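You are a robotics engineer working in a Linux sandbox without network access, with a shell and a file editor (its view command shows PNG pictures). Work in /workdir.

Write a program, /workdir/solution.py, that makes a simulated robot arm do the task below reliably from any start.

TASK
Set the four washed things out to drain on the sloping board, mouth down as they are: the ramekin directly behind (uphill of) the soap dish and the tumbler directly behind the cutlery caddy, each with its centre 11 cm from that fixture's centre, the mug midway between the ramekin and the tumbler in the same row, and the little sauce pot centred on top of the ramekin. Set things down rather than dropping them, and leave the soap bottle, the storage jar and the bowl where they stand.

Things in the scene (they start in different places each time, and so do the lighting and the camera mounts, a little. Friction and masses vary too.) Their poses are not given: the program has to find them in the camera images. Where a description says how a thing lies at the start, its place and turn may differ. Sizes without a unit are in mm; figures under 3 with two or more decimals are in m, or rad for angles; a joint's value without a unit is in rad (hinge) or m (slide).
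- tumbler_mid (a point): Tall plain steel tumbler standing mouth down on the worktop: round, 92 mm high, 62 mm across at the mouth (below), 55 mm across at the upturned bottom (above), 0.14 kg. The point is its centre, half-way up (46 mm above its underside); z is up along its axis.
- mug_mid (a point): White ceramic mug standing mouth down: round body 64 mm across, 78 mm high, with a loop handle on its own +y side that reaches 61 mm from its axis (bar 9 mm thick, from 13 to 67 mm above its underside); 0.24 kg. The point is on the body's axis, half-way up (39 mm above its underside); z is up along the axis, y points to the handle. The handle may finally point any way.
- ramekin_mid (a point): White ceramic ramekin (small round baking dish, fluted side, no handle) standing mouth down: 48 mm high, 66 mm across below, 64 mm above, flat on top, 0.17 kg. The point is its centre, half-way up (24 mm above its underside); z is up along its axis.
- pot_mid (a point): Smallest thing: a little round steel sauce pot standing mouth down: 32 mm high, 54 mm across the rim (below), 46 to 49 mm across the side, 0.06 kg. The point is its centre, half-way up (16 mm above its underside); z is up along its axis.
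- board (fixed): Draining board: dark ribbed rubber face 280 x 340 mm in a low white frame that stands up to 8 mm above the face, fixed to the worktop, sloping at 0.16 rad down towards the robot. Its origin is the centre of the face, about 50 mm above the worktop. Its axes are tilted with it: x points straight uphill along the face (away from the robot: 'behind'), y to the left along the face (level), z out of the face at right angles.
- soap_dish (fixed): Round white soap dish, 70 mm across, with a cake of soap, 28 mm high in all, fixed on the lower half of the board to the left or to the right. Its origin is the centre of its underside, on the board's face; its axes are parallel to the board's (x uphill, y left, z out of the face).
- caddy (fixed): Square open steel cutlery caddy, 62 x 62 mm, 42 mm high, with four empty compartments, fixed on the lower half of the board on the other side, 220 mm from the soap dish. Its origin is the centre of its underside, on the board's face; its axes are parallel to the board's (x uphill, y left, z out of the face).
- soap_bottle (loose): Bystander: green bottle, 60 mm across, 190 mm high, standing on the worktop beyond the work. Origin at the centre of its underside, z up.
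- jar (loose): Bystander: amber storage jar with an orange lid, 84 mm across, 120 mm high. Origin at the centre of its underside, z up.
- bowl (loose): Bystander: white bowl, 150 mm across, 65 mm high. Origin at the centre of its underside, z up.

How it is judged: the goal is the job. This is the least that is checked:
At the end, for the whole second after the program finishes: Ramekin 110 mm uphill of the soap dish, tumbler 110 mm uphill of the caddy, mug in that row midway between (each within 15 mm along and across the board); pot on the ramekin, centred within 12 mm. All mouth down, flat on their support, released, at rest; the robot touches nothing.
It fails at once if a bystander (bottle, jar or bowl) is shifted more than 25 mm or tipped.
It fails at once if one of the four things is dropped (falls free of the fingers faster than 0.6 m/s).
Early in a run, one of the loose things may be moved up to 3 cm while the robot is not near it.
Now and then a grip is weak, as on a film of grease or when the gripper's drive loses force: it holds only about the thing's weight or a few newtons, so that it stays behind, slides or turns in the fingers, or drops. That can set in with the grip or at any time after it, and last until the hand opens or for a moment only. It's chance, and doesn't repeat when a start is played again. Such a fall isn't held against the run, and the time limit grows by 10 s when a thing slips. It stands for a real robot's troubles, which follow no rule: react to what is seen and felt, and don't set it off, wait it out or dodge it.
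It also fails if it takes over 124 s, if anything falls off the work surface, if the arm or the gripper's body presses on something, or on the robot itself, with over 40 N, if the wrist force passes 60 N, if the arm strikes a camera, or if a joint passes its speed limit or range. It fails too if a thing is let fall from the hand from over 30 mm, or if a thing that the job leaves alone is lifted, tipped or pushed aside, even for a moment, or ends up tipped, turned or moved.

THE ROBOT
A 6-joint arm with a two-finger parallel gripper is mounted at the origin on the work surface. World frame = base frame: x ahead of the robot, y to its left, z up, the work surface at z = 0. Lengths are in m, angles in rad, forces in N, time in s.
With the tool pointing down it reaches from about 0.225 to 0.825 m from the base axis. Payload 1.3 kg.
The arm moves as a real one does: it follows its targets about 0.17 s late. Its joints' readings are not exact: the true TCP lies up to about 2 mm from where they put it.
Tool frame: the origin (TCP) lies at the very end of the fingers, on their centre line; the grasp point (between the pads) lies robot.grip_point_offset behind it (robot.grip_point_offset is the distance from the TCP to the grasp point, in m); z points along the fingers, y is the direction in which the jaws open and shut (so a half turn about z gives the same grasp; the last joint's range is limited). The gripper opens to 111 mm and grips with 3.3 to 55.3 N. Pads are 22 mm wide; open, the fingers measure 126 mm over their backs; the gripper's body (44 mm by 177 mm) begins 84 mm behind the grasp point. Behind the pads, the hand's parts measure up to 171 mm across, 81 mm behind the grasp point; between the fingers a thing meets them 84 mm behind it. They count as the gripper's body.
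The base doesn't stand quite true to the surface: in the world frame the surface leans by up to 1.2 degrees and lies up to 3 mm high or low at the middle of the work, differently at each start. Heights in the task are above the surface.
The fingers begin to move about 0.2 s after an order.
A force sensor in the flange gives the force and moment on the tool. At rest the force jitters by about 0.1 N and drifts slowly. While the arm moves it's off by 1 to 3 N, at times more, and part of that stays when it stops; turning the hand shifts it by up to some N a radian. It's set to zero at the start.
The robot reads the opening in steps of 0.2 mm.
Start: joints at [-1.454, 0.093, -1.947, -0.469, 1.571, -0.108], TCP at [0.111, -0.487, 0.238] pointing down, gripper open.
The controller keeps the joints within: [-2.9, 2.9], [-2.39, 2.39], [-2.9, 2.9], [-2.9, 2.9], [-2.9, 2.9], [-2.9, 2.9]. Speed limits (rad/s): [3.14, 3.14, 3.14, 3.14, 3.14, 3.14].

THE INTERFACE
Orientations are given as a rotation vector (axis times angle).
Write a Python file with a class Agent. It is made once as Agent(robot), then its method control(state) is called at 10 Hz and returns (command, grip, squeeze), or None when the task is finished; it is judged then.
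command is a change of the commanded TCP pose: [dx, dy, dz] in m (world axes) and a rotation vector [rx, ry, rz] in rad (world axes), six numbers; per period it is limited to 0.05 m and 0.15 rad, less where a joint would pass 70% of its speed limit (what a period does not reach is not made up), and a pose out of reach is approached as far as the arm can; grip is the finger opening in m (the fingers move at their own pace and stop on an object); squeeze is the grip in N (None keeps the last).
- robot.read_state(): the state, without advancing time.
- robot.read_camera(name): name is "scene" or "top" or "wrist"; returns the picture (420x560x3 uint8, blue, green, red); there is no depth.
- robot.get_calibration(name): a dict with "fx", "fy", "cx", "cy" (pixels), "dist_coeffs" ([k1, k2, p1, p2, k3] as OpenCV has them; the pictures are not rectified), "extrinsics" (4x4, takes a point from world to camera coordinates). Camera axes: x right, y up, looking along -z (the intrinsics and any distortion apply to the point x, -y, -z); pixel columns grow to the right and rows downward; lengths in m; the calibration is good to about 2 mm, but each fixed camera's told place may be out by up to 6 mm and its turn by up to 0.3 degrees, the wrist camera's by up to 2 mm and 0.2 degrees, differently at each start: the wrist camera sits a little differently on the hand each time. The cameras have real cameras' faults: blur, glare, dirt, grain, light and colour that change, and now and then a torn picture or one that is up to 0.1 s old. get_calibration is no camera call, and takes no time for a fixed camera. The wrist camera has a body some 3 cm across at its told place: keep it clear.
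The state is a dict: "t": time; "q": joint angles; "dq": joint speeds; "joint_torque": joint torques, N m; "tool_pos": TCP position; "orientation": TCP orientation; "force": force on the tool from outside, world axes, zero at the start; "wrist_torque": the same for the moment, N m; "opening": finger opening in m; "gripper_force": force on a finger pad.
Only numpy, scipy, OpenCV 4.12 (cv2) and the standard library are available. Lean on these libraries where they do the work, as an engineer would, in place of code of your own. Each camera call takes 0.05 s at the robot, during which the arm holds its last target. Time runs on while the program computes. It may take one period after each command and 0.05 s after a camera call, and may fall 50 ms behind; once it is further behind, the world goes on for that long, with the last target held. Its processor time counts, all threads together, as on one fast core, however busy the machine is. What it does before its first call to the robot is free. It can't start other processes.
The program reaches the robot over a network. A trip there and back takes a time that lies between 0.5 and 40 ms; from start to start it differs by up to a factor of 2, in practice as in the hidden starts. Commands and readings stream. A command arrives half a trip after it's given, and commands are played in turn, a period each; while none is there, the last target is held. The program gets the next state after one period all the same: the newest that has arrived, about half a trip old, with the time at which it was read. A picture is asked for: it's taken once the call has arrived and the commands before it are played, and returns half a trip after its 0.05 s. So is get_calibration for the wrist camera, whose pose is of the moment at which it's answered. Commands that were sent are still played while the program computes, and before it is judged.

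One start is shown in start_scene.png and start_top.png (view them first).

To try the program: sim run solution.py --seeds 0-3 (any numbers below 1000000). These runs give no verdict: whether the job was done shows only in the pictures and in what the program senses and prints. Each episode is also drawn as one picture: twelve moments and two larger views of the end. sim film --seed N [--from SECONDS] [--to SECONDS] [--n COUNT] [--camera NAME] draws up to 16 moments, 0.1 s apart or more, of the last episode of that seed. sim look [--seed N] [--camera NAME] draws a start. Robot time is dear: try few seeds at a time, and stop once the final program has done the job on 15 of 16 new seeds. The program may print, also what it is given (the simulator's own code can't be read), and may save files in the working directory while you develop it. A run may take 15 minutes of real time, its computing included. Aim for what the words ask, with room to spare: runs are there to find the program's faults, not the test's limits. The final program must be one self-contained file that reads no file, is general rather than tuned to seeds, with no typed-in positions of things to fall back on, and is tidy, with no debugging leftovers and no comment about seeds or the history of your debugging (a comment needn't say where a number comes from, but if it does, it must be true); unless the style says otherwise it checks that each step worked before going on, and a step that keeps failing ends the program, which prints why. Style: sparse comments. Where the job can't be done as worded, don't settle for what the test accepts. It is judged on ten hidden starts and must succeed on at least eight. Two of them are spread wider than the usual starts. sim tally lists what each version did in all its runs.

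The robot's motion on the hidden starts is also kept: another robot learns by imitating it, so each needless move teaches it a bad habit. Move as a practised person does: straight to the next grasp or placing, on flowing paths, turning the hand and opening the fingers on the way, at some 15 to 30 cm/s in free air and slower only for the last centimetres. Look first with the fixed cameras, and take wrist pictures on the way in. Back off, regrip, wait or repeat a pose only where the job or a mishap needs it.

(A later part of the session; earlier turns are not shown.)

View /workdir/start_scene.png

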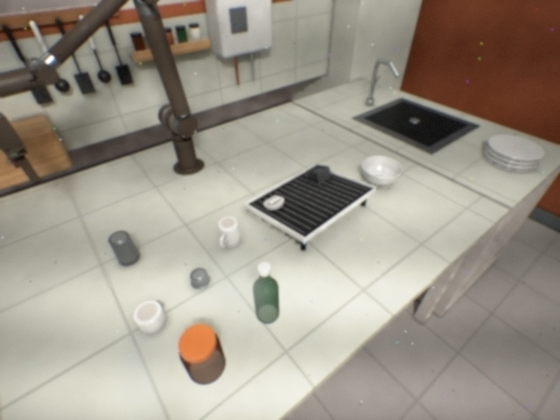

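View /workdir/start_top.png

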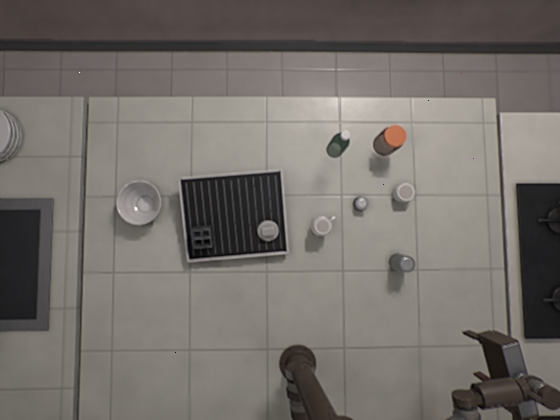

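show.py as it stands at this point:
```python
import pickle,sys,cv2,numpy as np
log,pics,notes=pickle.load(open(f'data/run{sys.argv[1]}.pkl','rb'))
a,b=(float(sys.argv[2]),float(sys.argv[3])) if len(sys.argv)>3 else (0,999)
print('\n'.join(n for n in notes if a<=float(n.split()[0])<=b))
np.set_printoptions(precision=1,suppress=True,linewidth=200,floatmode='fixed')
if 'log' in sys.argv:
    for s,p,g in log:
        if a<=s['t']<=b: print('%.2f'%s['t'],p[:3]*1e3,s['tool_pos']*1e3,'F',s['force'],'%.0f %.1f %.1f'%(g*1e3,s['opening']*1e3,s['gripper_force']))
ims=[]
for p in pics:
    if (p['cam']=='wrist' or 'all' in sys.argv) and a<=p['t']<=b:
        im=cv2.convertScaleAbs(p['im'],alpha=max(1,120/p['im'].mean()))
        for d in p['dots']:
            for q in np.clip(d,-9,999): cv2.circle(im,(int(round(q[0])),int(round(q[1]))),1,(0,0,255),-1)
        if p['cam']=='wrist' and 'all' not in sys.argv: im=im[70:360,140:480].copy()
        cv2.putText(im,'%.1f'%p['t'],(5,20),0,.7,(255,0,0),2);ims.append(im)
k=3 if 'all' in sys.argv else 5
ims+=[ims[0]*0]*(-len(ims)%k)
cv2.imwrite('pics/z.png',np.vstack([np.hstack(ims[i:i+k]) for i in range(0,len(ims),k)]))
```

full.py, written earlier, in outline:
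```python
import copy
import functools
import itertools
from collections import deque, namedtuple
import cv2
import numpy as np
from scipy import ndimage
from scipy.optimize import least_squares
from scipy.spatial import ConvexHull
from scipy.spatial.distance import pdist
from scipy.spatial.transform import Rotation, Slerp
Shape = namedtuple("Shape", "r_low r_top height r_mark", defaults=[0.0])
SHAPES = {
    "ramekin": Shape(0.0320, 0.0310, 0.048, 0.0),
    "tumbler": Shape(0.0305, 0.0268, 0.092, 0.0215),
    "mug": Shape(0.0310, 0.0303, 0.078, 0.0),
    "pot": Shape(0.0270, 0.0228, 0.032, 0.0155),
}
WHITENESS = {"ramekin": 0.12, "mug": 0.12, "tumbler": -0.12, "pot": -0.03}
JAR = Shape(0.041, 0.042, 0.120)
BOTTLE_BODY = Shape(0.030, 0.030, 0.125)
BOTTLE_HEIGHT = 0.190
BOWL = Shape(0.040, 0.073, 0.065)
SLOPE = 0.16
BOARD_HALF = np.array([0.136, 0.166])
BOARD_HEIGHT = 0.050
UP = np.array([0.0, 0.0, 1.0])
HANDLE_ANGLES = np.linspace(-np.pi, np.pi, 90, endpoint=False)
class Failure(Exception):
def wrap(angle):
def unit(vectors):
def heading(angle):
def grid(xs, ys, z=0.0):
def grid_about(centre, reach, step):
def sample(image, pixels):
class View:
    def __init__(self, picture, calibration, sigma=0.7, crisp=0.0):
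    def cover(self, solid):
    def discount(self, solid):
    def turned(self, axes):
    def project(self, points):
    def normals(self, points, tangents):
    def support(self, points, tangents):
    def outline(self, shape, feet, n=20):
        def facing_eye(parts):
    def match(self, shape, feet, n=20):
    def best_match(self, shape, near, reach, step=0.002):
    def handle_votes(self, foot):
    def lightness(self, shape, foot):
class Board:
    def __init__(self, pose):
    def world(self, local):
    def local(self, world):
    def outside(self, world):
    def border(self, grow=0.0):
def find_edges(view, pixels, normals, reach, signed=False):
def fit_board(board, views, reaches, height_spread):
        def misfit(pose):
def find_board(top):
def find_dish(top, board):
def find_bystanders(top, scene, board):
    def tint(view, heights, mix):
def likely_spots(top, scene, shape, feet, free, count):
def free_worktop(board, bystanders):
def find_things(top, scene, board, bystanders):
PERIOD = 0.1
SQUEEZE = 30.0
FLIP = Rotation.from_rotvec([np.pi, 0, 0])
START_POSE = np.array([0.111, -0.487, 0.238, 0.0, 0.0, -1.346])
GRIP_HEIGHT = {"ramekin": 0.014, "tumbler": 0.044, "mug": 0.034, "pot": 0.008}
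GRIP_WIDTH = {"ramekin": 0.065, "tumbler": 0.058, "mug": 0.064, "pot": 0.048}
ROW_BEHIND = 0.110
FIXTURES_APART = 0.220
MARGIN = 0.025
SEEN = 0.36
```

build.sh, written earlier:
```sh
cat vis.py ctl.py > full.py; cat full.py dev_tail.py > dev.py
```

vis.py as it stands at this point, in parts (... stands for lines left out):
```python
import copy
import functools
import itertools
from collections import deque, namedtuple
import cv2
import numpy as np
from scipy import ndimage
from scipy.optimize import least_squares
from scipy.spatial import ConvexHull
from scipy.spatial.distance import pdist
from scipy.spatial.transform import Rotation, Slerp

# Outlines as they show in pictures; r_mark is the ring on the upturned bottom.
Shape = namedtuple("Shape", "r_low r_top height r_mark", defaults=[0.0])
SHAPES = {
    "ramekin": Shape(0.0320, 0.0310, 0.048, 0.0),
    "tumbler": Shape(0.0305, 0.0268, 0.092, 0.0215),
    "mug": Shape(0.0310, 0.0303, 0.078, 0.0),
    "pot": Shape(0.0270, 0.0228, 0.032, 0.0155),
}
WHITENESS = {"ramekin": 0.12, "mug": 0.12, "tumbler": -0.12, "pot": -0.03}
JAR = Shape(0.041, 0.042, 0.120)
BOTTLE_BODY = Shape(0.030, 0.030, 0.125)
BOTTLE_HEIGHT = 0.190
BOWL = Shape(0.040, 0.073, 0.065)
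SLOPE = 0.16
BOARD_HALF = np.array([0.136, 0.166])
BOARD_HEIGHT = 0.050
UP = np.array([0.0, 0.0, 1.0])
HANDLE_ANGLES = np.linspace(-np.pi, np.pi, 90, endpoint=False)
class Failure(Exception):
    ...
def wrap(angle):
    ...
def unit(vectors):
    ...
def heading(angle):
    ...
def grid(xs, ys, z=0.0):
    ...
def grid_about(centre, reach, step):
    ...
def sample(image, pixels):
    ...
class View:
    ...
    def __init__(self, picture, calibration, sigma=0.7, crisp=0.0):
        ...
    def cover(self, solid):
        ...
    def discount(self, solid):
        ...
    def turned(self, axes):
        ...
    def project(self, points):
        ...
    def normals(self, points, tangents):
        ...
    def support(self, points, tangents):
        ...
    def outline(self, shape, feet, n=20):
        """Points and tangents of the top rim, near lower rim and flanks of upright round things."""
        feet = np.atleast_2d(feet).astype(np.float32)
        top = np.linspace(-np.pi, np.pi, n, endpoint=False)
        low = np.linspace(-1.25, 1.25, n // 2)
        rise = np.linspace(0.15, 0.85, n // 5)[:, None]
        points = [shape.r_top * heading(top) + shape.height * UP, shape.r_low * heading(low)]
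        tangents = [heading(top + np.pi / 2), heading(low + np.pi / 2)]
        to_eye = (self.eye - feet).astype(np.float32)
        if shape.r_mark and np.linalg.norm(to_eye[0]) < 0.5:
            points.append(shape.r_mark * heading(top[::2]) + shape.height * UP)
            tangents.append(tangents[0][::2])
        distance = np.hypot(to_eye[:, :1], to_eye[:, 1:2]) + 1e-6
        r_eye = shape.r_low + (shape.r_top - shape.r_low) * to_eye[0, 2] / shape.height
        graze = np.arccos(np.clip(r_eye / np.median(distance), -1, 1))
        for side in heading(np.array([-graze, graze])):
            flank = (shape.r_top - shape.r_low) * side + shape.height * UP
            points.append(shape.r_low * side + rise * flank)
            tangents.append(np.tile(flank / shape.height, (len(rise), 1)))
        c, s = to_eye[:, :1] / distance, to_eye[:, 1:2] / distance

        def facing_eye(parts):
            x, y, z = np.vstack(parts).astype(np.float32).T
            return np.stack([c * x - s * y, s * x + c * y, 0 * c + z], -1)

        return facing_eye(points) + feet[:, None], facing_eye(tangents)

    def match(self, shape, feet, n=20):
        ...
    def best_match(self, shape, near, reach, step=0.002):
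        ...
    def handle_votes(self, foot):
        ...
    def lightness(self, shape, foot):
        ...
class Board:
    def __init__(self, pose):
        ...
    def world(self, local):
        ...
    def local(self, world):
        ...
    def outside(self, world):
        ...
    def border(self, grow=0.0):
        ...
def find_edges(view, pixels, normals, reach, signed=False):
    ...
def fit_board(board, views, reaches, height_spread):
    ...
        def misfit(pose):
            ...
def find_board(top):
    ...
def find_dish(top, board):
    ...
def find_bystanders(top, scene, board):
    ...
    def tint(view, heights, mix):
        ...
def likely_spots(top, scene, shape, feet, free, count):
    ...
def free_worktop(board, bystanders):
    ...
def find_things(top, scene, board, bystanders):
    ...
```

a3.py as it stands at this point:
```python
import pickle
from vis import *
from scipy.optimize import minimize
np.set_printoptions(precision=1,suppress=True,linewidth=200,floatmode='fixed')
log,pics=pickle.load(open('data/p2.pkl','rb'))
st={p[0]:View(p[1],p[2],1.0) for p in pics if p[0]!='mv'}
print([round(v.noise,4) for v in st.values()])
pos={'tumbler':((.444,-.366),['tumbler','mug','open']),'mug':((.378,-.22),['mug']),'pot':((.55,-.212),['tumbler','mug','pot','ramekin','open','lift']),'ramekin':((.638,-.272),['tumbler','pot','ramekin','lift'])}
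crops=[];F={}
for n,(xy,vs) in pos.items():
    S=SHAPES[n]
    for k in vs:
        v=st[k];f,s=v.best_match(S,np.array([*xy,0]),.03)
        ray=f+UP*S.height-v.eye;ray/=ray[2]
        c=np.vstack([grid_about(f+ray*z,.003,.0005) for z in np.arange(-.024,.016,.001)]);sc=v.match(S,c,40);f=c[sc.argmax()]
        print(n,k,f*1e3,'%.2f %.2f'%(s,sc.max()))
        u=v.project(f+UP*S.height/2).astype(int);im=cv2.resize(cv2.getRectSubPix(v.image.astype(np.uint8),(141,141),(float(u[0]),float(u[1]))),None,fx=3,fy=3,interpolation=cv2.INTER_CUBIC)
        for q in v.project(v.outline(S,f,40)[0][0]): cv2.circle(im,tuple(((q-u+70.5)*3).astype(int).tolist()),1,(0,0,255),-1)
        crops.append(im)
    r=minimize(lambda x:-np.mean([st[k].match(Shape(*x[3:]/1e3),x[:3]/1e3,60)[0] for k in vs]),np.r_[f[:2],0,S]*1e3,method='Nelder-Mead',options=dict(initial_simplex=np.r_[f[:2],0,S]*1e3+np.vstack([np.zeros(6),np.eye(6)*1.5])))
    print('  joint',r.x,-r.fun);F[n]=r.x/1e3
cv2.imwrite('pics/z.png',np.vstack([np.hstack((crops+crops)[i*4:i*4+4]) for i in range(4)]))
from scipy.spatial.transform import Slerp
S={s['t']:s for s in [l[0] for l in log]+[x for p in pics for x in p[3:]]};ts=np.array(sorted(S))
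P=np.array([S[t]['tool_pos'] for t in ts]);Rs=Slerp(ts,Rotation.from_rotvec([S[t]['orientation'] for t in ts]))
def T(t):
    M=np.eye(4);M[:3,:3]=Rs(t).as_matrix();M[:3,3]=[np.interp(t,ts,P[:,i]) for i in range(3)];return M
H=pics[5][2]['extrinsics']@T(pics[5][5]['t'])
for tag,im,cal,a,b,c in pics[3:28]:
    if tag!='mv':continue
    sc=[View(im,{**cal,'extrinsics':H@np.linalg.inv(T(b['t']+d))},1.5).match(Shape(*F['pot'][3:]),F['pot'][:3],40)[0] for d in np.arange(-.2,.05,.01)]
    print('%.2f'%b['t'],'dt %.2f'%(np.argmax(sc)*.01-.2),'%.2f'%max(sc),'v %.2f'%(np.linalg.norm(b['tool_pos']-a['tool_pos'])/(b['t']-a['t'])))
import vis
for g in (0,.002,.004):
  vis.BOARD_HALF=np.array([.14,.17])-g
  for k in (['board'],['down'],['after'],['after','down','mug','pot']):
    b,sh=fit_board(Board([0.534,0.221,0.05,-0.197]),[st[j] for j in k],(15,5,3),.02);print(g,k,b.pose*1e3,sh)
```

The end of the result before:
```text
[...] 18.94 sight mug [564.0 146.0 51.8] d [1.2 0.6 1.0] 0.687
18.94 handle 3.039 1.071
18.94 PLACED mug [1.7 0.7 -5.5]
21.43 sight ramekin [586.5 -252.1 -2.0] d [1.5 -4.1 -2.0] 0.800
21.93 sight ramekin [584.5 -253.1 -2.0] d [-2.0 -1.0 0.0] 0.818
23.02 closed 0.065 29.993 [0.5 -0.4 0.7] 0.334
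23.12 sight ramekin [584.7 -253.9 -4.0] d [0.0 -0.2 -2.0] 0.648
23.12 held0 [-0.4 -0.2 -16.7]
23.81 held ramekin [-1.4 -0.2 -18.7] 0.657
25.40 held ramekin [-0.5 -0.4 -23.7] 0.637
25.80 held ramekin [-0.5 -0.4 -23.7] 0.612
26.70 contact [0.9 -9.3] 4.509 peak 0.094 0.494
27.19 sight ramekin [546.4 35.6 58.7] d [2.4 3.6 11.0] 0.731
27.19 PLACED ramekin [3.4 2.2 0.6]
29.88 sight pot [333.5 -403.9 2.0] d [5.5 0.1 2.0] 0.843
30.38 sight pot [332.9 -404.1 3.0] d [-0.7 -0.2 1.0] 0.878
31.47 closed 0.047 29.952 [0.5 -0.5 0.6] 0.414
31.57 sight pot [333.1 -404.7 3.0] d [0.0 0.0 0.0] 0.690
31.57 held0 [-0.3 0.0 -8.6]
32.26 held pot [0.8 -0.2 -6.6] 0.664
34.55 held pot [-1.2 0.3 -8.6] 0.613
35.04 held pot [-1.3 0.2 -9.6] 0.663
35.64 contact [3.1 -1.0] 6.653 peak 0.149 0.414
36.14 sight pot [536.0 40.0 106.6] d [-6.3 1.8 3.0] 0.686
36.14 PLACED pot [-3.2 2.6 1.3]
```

```bash
cd /workdir; python3 show.py 2 11.9 19 log | tail -65; cp pics/z.png pics/z2.png; python3 show.py 3 >/dev/null
```

View /workdir/pics/z2.png

View /workdir/pics/z.png

View /workdir/pics/film_23_3.png

```text
18.78 PLACED mug [0.9 -0.9 -13.4]
11.93 [ 445.9 -181.2   96.6] [ 452.0 -167.3  133.8] F [-1.1 -1.9  1.3] 104 103.9 0.0
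12.10 [ 445.9 -183.7   85.4] [ 447.7 -172.2  115.2] F [-0.9 -0.1 -0.6] 104 103.9 0.0
12.20 [ 445.9 -184.4   74.4] [ 448.8 -174.6  107.8] F [-0.1 -1.4  0.6] 104 103.9 0.0
12.30 [ 445.9 -184.6   63.7] [ 449.2 -176.1   96.8] F [ 0.2 -0.5  0.6] 104 103.9 0.0
12.40 [ 444.9 -184.6   51.0] [ 448.1 -181.0   85.9] F [-0.2 -0.5  0.6] 104 103.9 0.0
12.58 [ 444.6 -184.6   42.0] [ 447.4 -182.3   68.3] F [-0.8 -1.3 -0.7] 104 103.9 0.0
12.68 [ 444.5 -184.6   35.6] [ 448.4 -182.7   61.7] F [-0.3 -0.8  1.7] 104 103.9 0.0
12.78 [ 444.5 -184.6   31.5] [ 447.6 -181.8   51.6] F [-0.0 -0.1  0.1] 104 103.9 0.0
12.88 [ 444.5 -184.6   29.6] [ 447.0 -182.1   43.3] F [ 0.1  0.1 -0.0] 104 103.9 0.0
12.98 [ 444.5 -184.6   29.0] [ 446.3 -182.9   37.0] F [-0.2 -1.1 -0.1] 0 103.9 0.0
13.08 [ 444.5 -184.6   29.0] [ 445.7 -183.7   33.0] F [ 0.2 -1.0 -0.1] 0 103.9 0.0
13.27 [ 444.5 -184.6   29.0] [ 445.3 -184.6   30.1] F [-0.7 -0.5  0.4] 0 100.6 0.0
13.37 [ 444.5 -184.6   29.0] [ 445.2 -184.9   29.8] F [-0.6 -0.7  0.5] 0 86.7 0.0
13.47 [ 444.5 -184.6   29.0] [ 445.1 -185.0   29.7] F [-0.8 -0.8  0.4] 0 71.1 0.0
13.57 [ 444.5 -184.6   29.2] [ 444.4 -185.7   29.5] F [-0.9 -0.5 -0.1] 0 63.3 30.0
13.75 [ 444.5 -184.6   30.6] [ 444.4 -185.7   29.5] F [-0.3 -0.4  0.1] 0 63.3 30.0
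13.85 [ 444.5 -184.6   35.0] [ 444.4 -185.7   29.5] F [-0.3 -1.0 -0.1] 0 63.3 30.0
13.95 [ 444.5 -184.6   43.6] [ 444.4 -185.7   29.5] F [-0.1 -0.7 -0.5] 0 63.3 30.0
14.05 [ 444.7 -184.2   55.3] [ 443.9 -185.2   29.6] F [ 1.5 -1.0 -0.1] 0 63.3 30.0
14.15 [ 445.6 -181.9   68.7] [ 440.9 -182.8   31.8] F [ 0.4 -0.7 -3.5] 0 63.3 30.0
14.25 [ 447.4 -175.0   86.9] [ 440.9 -182.5   41.2] F [ 0.0 -1.0 -3.0] 0 63.3 30.0
14.43 [ 452.6 -162.0  102.0] [ 442.4 -183.2   61.0] F [-0.4 -1.3 -3.0] 0 63.3 30.0
14.53 [ 460.2 -144.1  114.6] [ 441.1 -182.4   70.3] F [-1.4 -0.9 -4.3] 0 63.3 30.0
14.63 [ 468.9 -123.6  125.1] [ 443.4 -179.0   85.2] F [-0.6 -1.7 -2.1] 0 63.3 30.0
14.73 [ 478.0 -102.3  134.5] [ 449.8 -165.0   99.3] F [-0.6 -0.4 -1.7] 0 63.3 30.0
14.83 [487.2 -80.9 143.5] [ 457.2 -147.9  111.6] F [-1.3 -0.8 -2.3] 0 63.3 30.0
14.93 [496.4 -59.4 152.4] [ 465.5 -129.1  122.1] F [-0.6 -0.8 -3.2] 0 63.3 30.0
15.03 [505.6 -38.0 161.3] [ 474.7 -108.2  131.5] F [-0.7 -1.2 -2.0] 0 63.3 30.0
15.13 [514.8 -16.5 170.3] [484.2 -86.2 140.5] F [-0.2 -0.4 -1.8] 0 63.3 30.0
15.23 [524.0   5.0 179.2] [493.8 -63.6 149.3] F [ 0.6 -1.1 -1.7] 0 63.3 30.0
15.33 [533.2  26.4 188.0] [503.4 -40.2 158.0] F [-0.5  0.4 -2.1] 0 63.3 30.0
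15.43 [542.0  46.8 195.7] [513.0 -16.8 166.7] F [-0.5 -0.6 -2.0] 0 63.3 30.0
15.53 [549.3  64.0 199.3] [522.0   3.8 175.8] F [-0.9 -0.9 -2.8] 0 63.3 30.0
15.63 [554.0  74.9 194.9] [531.3  25.2 186.4] F [-0.2 -0.0 -2.1] 0 63.3 30.0
15.73 [556.0  79.4 182.7] [540.3  44.7 195.9] F [ 0.6  0.5 -0.4] 0 63.3 30.0
15.83 [556.8  75.4 169.4] [546.4  60.5 197.7] F [ 0.2  0.6 -0.8] 0 63.3 30.0
16.02 [557.2  73.8 154.6] [552.9  75.3 185.6] F [-0.5 -0.3 -2.0] 0 63.3 30.0
16.12 [557.9  73.3 142.2] [558.6  76.3 182.6] F [-0.2  0.5 -0.8] 0 63.3 30.0
16.22 [558.9  72.9 132.5] [560.5  75.9 171.7] F [ 0.1 -0.9 -0.9] 0 63.3 30.0
16.32 [560.1  72.7 124.3] [560.5  75.8 157.9] F [-0.0  0.6 -1.6] 0 63.3 30.0
16.42 [561.3  72.5 117.0] [561.3  75.3 146.2] F [ 0.7  0.7 -1.6] 0 63.3 30.0
16.52 [562.2  72.3 110.9] [562.3  74.8 136.3] F [ 0.1 -0.3 -1.7] 0 63.3 30.0
16.62 [562.9  72.2 106.5] [562.5  74.0 126.9] F [-0.5  0.8 -2.4] 0 63.3 30.0
16.72 [562.5  71.8 111.8] [562.8  73.2 118.7] F [ 0.1 -0.1 -2.0] 0 63.3 30.0
16.90 [562.6  71.6 111.8] [563.2  72.0 109.0] F [-0.1 -0.0 -1.1] 0 63.3 30.0
17.00 [562.9  71.5 110.0] [563.6  71.7 109.2] F [ 0.6  0.0 -2.1] 0 63.3 30.0
17.10 [563.3  71.5 107.8] [562.8  71.4 108.3] F [ 0.3  1.2 -2.2] 0 63.3 30.0
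17.20 [563.6  71.4 105.4] [562.7  71.2 108.3] F [ 0.1  0.6 -2.0] 0 63.3 30.0
17.30 [564.0  71.3 102.9] [562.7  71.0 108.1] F [-0.2  0.6 -2.2] 0 63.3 30.0
17.40 [564.4  71.3 100.5] [563.3  71.0 108.7] F [-0.3  0.7 -2.7] 0 63.3 30.0
17.50 [564.8  71.2  98.2] [564.9  71.0 108.8] F [ 0.6  0.1 -2.1] 0 63.3 30.0
17.60 [565.1  71.1  96.2] [565.2  70.9 105.7] F [ 0.4 -0.0 -1.2] 0 63.3 30.0
17.70 [565.3  71.1  95.1] [565.8  70.9 102.9] F [ 0.4  0.1 -1.9] 0 63.3 30.0
17.80 [565.4  71.1  94.6] [565.5  70.8  99.4] F [-0.5  0.1 -1.4] 0 63.3 30.0
17.90 [565.4  71.1  94.5] [565.7  70.7  97.3] F [-0.4  0.6 -1.7] 0 63.3 30.0
18.00 [565.4  71.1  94.5] [565.7  70.7  96.0] F [ 0.4  0.4 -1.6] 0 63.3 30.0
18.10 [565.4  71.1  94.5] [565.8  70.7  95.4] F [ 0.2  0.6 -1.4] 0 63.3 30.0
18.20 [565.4  71.1  94.5] [565.9  70.7  95.1] F [ 0.1  0.6 -0.9] 0 63.3 30.0
18.30 [565.4  71.1  94.5] [565.9  70.7  95.1] F [ 0.3  0.9 -0.8] 88 63.3 30.0
18.40 [565.4  71.1  94.5] [565.9  70.7  95.0] F [ 0.4  1.0 -1.0] 88 63.3 30.0
18.50 [565.4  71.1  94.5] [565.9  70.7  95.0] F [-0.1  1.3 -1.0] 88 63.3 30.0
18.60 [565.4  71.1  94.5] [566.6  70.7  96.0] F [-0.1  0.5  0.5] 88 68.7 0.0
18.70 [565.0  71.2  96.7] [566.4  70.8  95.5] F [ 0.2 -0.1  0.2] 88 82.7 0.0
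18.97 [564.1  71.3 102.8] [566.4  70.7  95.7] F [-0.2  1.5 -0.3] 88 88.1 0.0
```

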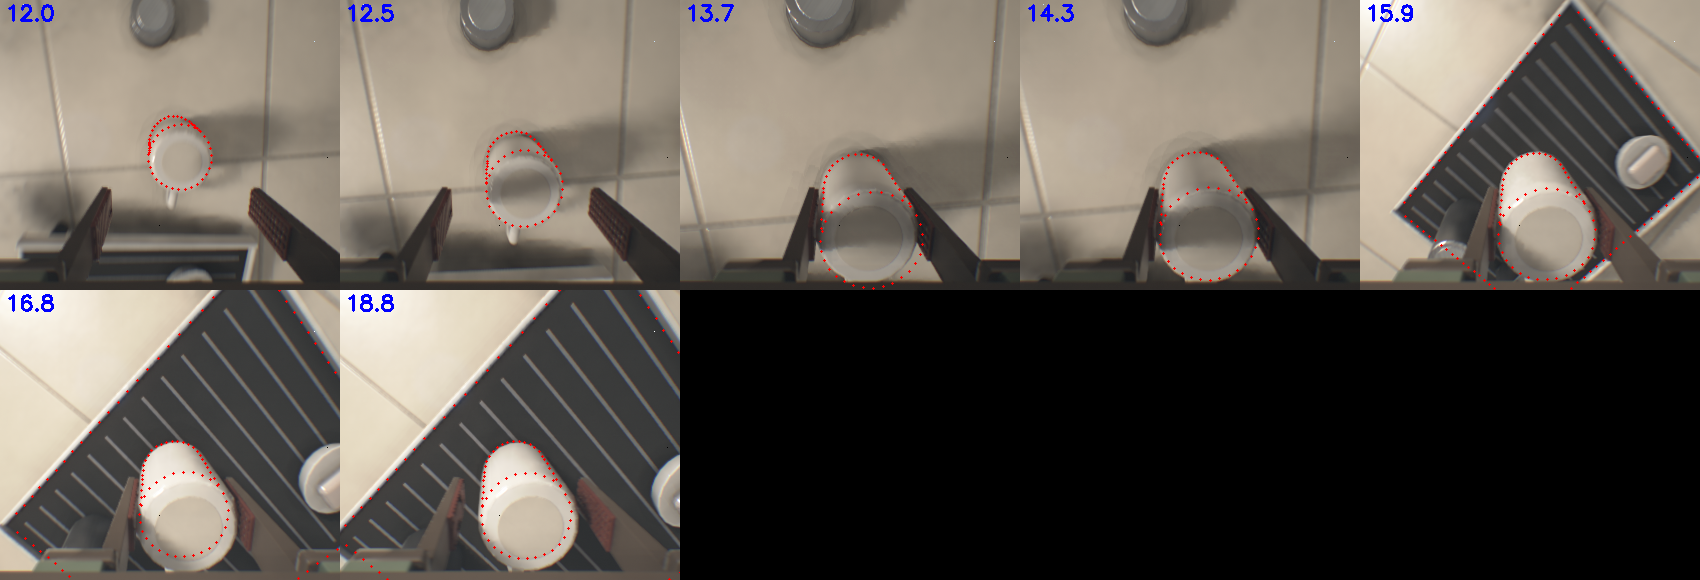

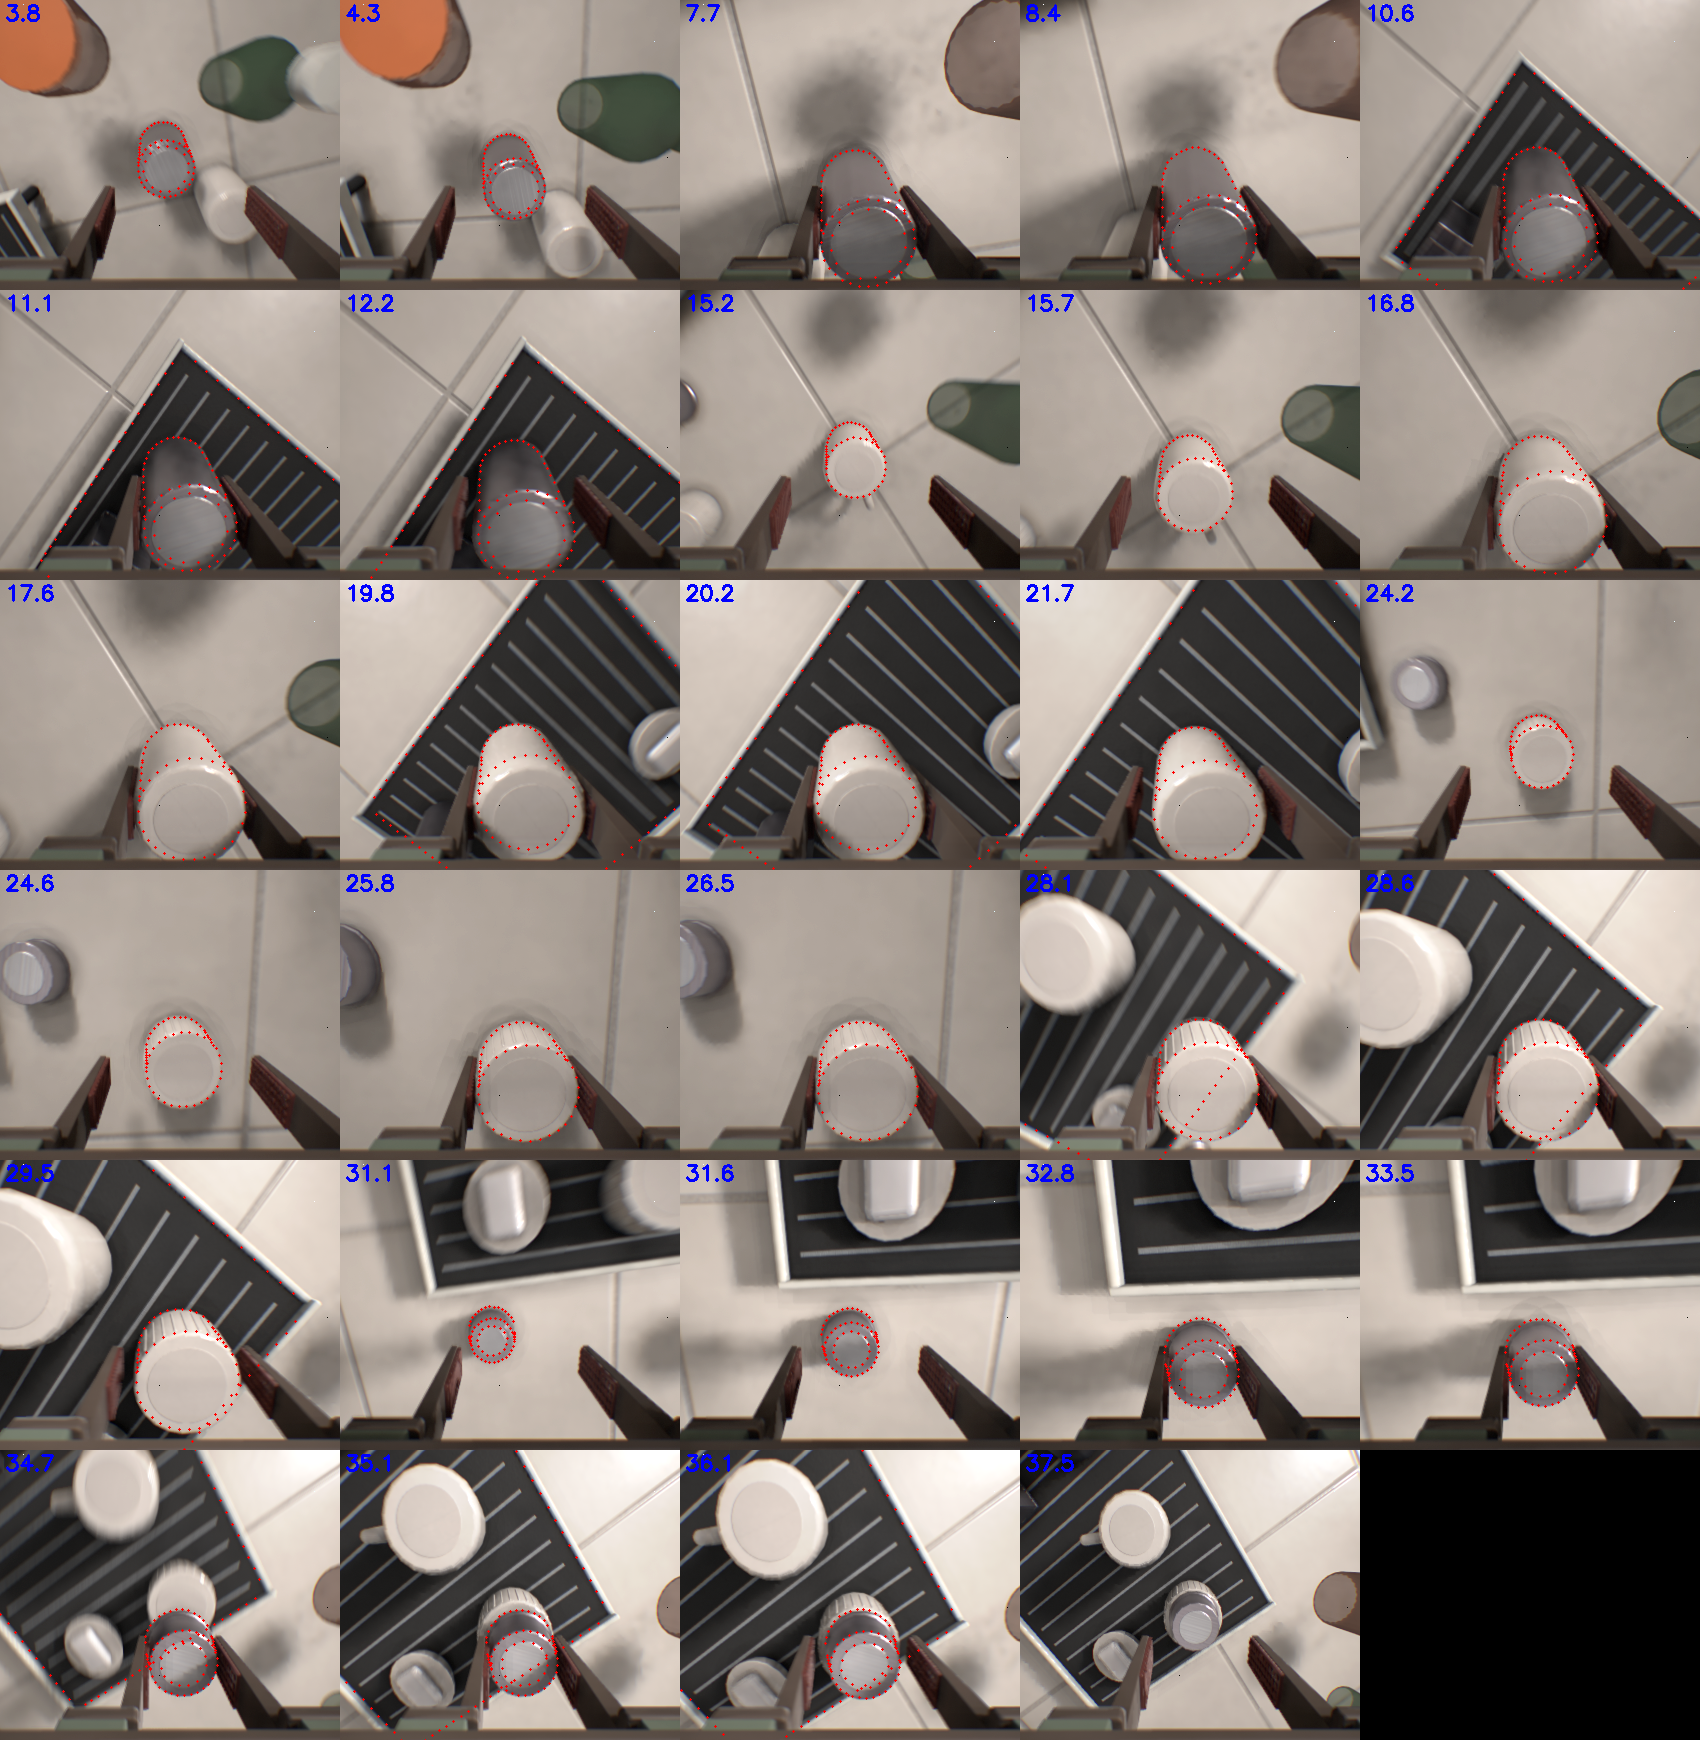

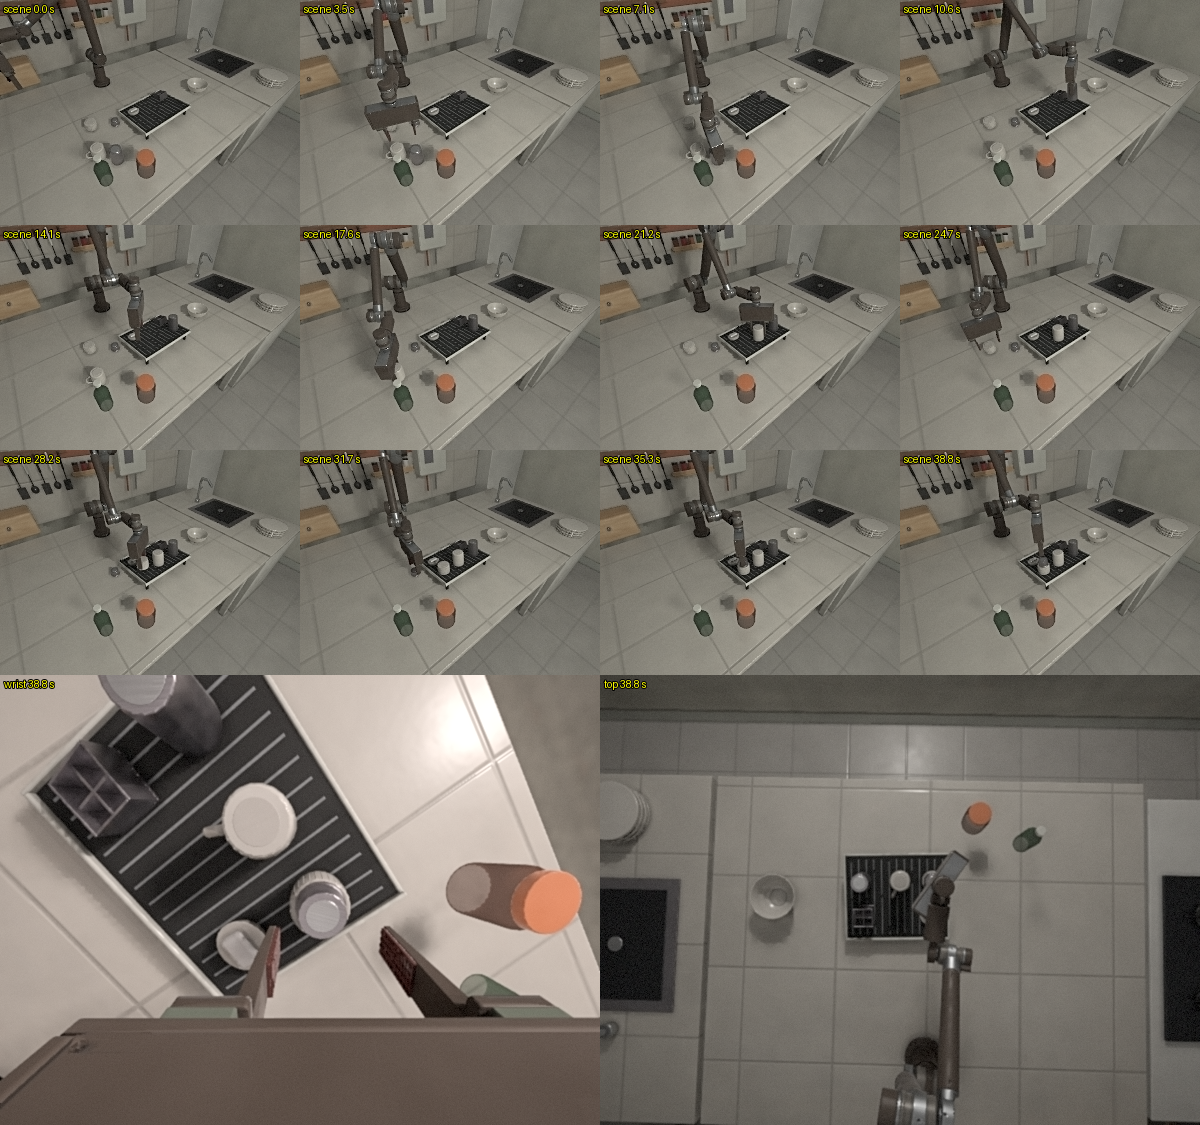

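```bash
cd /workdir; python3 - <<'E'
s=open('vis.py').read()
s=s.replace('"r_low r_top height r_mark", defaults=[0.0]','"r_low r_top height r_mark rounding", defaults=[0.0, 0.0]')
s=s.replace("points = [shape.r_top * heading(top) + shape.height * UP,","points = [shape.r_top * heading(top) + (shape.height - shape.rounding) * UP,")
open('vis.py','w').write(s)
E
sh build.sh; mkdir -p data/cal; cp data/run[0-4].pkl data/cal/; cat > cal.py <<'E'
import pickle,sys
from full import *
from scipy.optimize import minimize
np.set_printoptions(precision=1,suppress=True,linewidth=220,floatmode='fixed')
n=sys.argv[1];S=SHAPES[n];D=[]
for i in range(5):
    log,pics,notes=pickle.load(open(f'data/cal/run{i}.pkl','rb'));k=0
    for p in pics:
        for sh,f,P,eye in p['fits']:
            if sh[2]==S.height and k<(7 if n!='pot' else 5):
                v=View(p['im'],p['cal'],1.1,3.);v.P=P;v.eye=eye;D.append([v,f,f]);k+=1
def refit(v,S,f,lv):
    ray=f+UP*S.height*.5-v.eye;ray/=ray[2]
    for lv,sp,st in ((lv,.003,.001),(np.linspace(-.0015,.0015,7),.0008,.0004)):
        c=np.vstack([grid_about(f+ray*z,sp,st) for z in lv]);sc=v.match(S,c,40);f=c[sc.argmax()]
    return f,sc.max()
S=S._replace(r_mark={'mug':.021,'ramekin':.0225,'tumbler':.0205,'pot':.0155}[n],rounding=.002,r_top=S.r_top+.0005,r_low={'mug':.032,'ramekin':.033,'tumbler':.031,'pot':.027}[n])
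for it in range(5):
    r=[refit(d[0],S,d[1],np.arange(-.008,.02,.002)) for d in D]
    for d,x in zip(D,r): d[1]=x[0]
    mk=lambda x:S._replace(r_top=x[0],r_mark=x[1],rounding=x[2],r_low=x[3])
    x0=np.array([S.r_top,S.r_mark,S.rounding,S.r_low])
    o=minimize(lambda x:-np.mean([d[0].match(mk(x),d[1],60)[0] for d in D]),x0,method='Nelder-Mead',options=dict(initial_simplex=x0+np.vstack([np.zeros(4),np.eye(4)*.001]),xatol=5e-5))
    S=mk(o.x);print(n,np.array(S)*1e3,'%.3f'%-o.fun)
print(np.array([(d[1]-d[2])[2]*1e3 for d in D]).reshape(5,-1));print(np.array([x[1]*100 for x in r]).reshape(5,-1))
crops=[]
for v,f,_ in D[1::4][:6]:
    u=v.project(f+UP*S.height*.65).astype(int);im=cv2.resize(cv2.getRectSubPix(v.image.astype(np.uint8),(151,151),(float(u[0]),float(u[1]))),None,fx=2,fy=2,interpolation=cv2.INTER_CUBIC)
    for q in v.project(v.outline(S,f,40)[0][0]): cv2.circle(im,tuple(((q-u+75.5)*2).astype(int).tolist()),1,(0,0,255),-1)
    crops.append(im)
cv2.imwrite(f'pics/c_{n}.png',np.hstack(crops))
E
for n in mug ramekin tumbler pot; do OMP_NUM_THREADS=1 python3 cal.py $n > /tmp/$n.txt & done; wait; cat /tmp/{mug,ramekin,tumbler,pot}.txt; python3 -c "
import cv2,numpy as np
cv2.imwrite('pics/z.png',np.vstack([cv2.imread(f'pics/c_{n}.png') for n in 'mug ramekin tumbler pot'.split()]))"
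```

View /workdir/pics/z.png

```text
mug [32.0 31.2 78.0 21.0  2.7] 0.461
mug [32.0 31.7 78.0 20.9  3.9] 0.481
mug [32.0 32.1 78.0 20.7  4.8] 0.503
mug [32.0 32.2 78.0 20.7  5.2] 0.507
mug [32.0 32.2 78.0 20.7  5.3] 0.510
[[-6.0  3.5 18.0  8.0  5.0  6.5  4.0]
 [-1.5  1.5  7.5  7.5  9.5  8.5  7.0]
 [-8.0 -6.0 -1.0  6.0  7.0 21.0 15.5]
 [-7.5  8.0  2.5  4.5 20.0 20.0 15.0]
 [-8.5  1.5  5.5  4.0  5.5  6.5  6.5]]
[[44.9 48.5 36.5 40.8 43.6 41.7 45.9]
 [47.9 49.0 50.6 53.9 57.9 57.8 51.5]
 [49.1 52.6 50.6 52.4 63.7 63.7 64.1]
 [47.9 48.2 47.8 48.8 56.2 56.9 52.6]
 [40.3 44.8 54.0 56.3 57.9 55.7 53.7]]
ramekin [32.9 31.5 48.0 23.9  2.2] 0.570
ramekin [32.9 31.6 48.0 23.9  2.4] 0.587
ramekin [32.9 31.8 48.0 23.9  2.7] 0.591
ramekin [32.8 31.8 48.0 23.9  2.7] 0.592
ramekin [32.8 31.9 48.0 23.9  2.8] 0.593
[[ 0.5  0.0  2.5  2.0  4.0  5.5  4.5]
 [ 3.5  0.0 -0.5  0.5  1.5  3.5 -0.5]
 [-3.0  0.5  2.5  4.5  2.5  3.0  3.0]
 [-4.5  4.5  4.0  5.0  2.5  3.5  6.0]
 [ 0.5  1.5  5.0  7.5 13.5 13.5  4.0]]
[[45.0 58.8 61.9 59.5 44.9 50.2 49.2]
 [58.4 58.0 52.9 57.2 43.4 48.1 49.7]
 [67.4 73.3 67.0 64.8 58.1 64.7 62.8]
 [64.4 58.4 64.6 62.9 53.2 60.7 54.4]
 [72.1 71.8 66.3 68.3 62.9 59.8 57.2]]
tumbler [30.8 27.3 92.0 20.8  2.2] 0.600
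tumbler [30.8 27.3 92.0 20.9  2.1] 0.604
tumbler [30.8 27.4 92.0 21.0  2.1] 0.605
tumbler [30.8 27.4 92.0 21.0  2.0] 0.606
tumbler [30.9 27.4 92.0 21.0  1.9] 0.607
[[-4.5 -0.5  6.5  8.0 10.5 13.5 10.5]
 [-8.0 -5.0  3.0  4.0  5.0  3.5  2.0]
 [-1.5  0.0 -0.0  1.0  2.0  3.5  2.0]
 [ 0.0  1.5  2.5  2.5  4.0  5.0  2.0]
 [-2.5  2.0  0.0  2.0  4.0  4.0  1.5]]
[[44.0 75.6 70.0 65.4 60.2 58.1 55.9]
 [54.7 64.5 60.1 57.7 49.5 60.0 61.4]
 [62.8 70.6 64.0 61.2 58.9 64.2 67.0]
 [60.3 78.3 56.2 54.4 60.3 62.3 43.8]
 [61.7 67.0 60.7 58.2 62.7 67.7 63.1]]
pot [27.0 23.3 32.0 15.9  2.1] 0.617
pot [26.9 23.3 32.0 16.0  1.9] 0.620
pot [26.8 23.2 32.0 16.1  1.6] 0.622
pot [26.8 23.2 32.0 16.1  1.3] 0.626
pot [26.8 23.2 32.0 16.1  1.2] 0.626
[[-3.5 -2.5 -4.5 -1.0 -3.0]
 [-2.0 -1.5 -3.5 -2.0  4.0]
 [-7.0 -2.5 -3.5 -3.0 -3.0]
 [-5.5 -4.0 -4.0 -1.5  0.5]
 [-2.0 -1.0 -2.0 -4.0 -1.0]]
[[59.5 72.0 70.1 68.1 52.7]
 [56.4 59.4 55.1 48.4 51.8]
 [59.4 60.9 63.0 61.0 66.2]
 [62.3 56.8 60.1 54.7 68.1]
 [69.8 77.3 73.2 71.7 69.0]]
```

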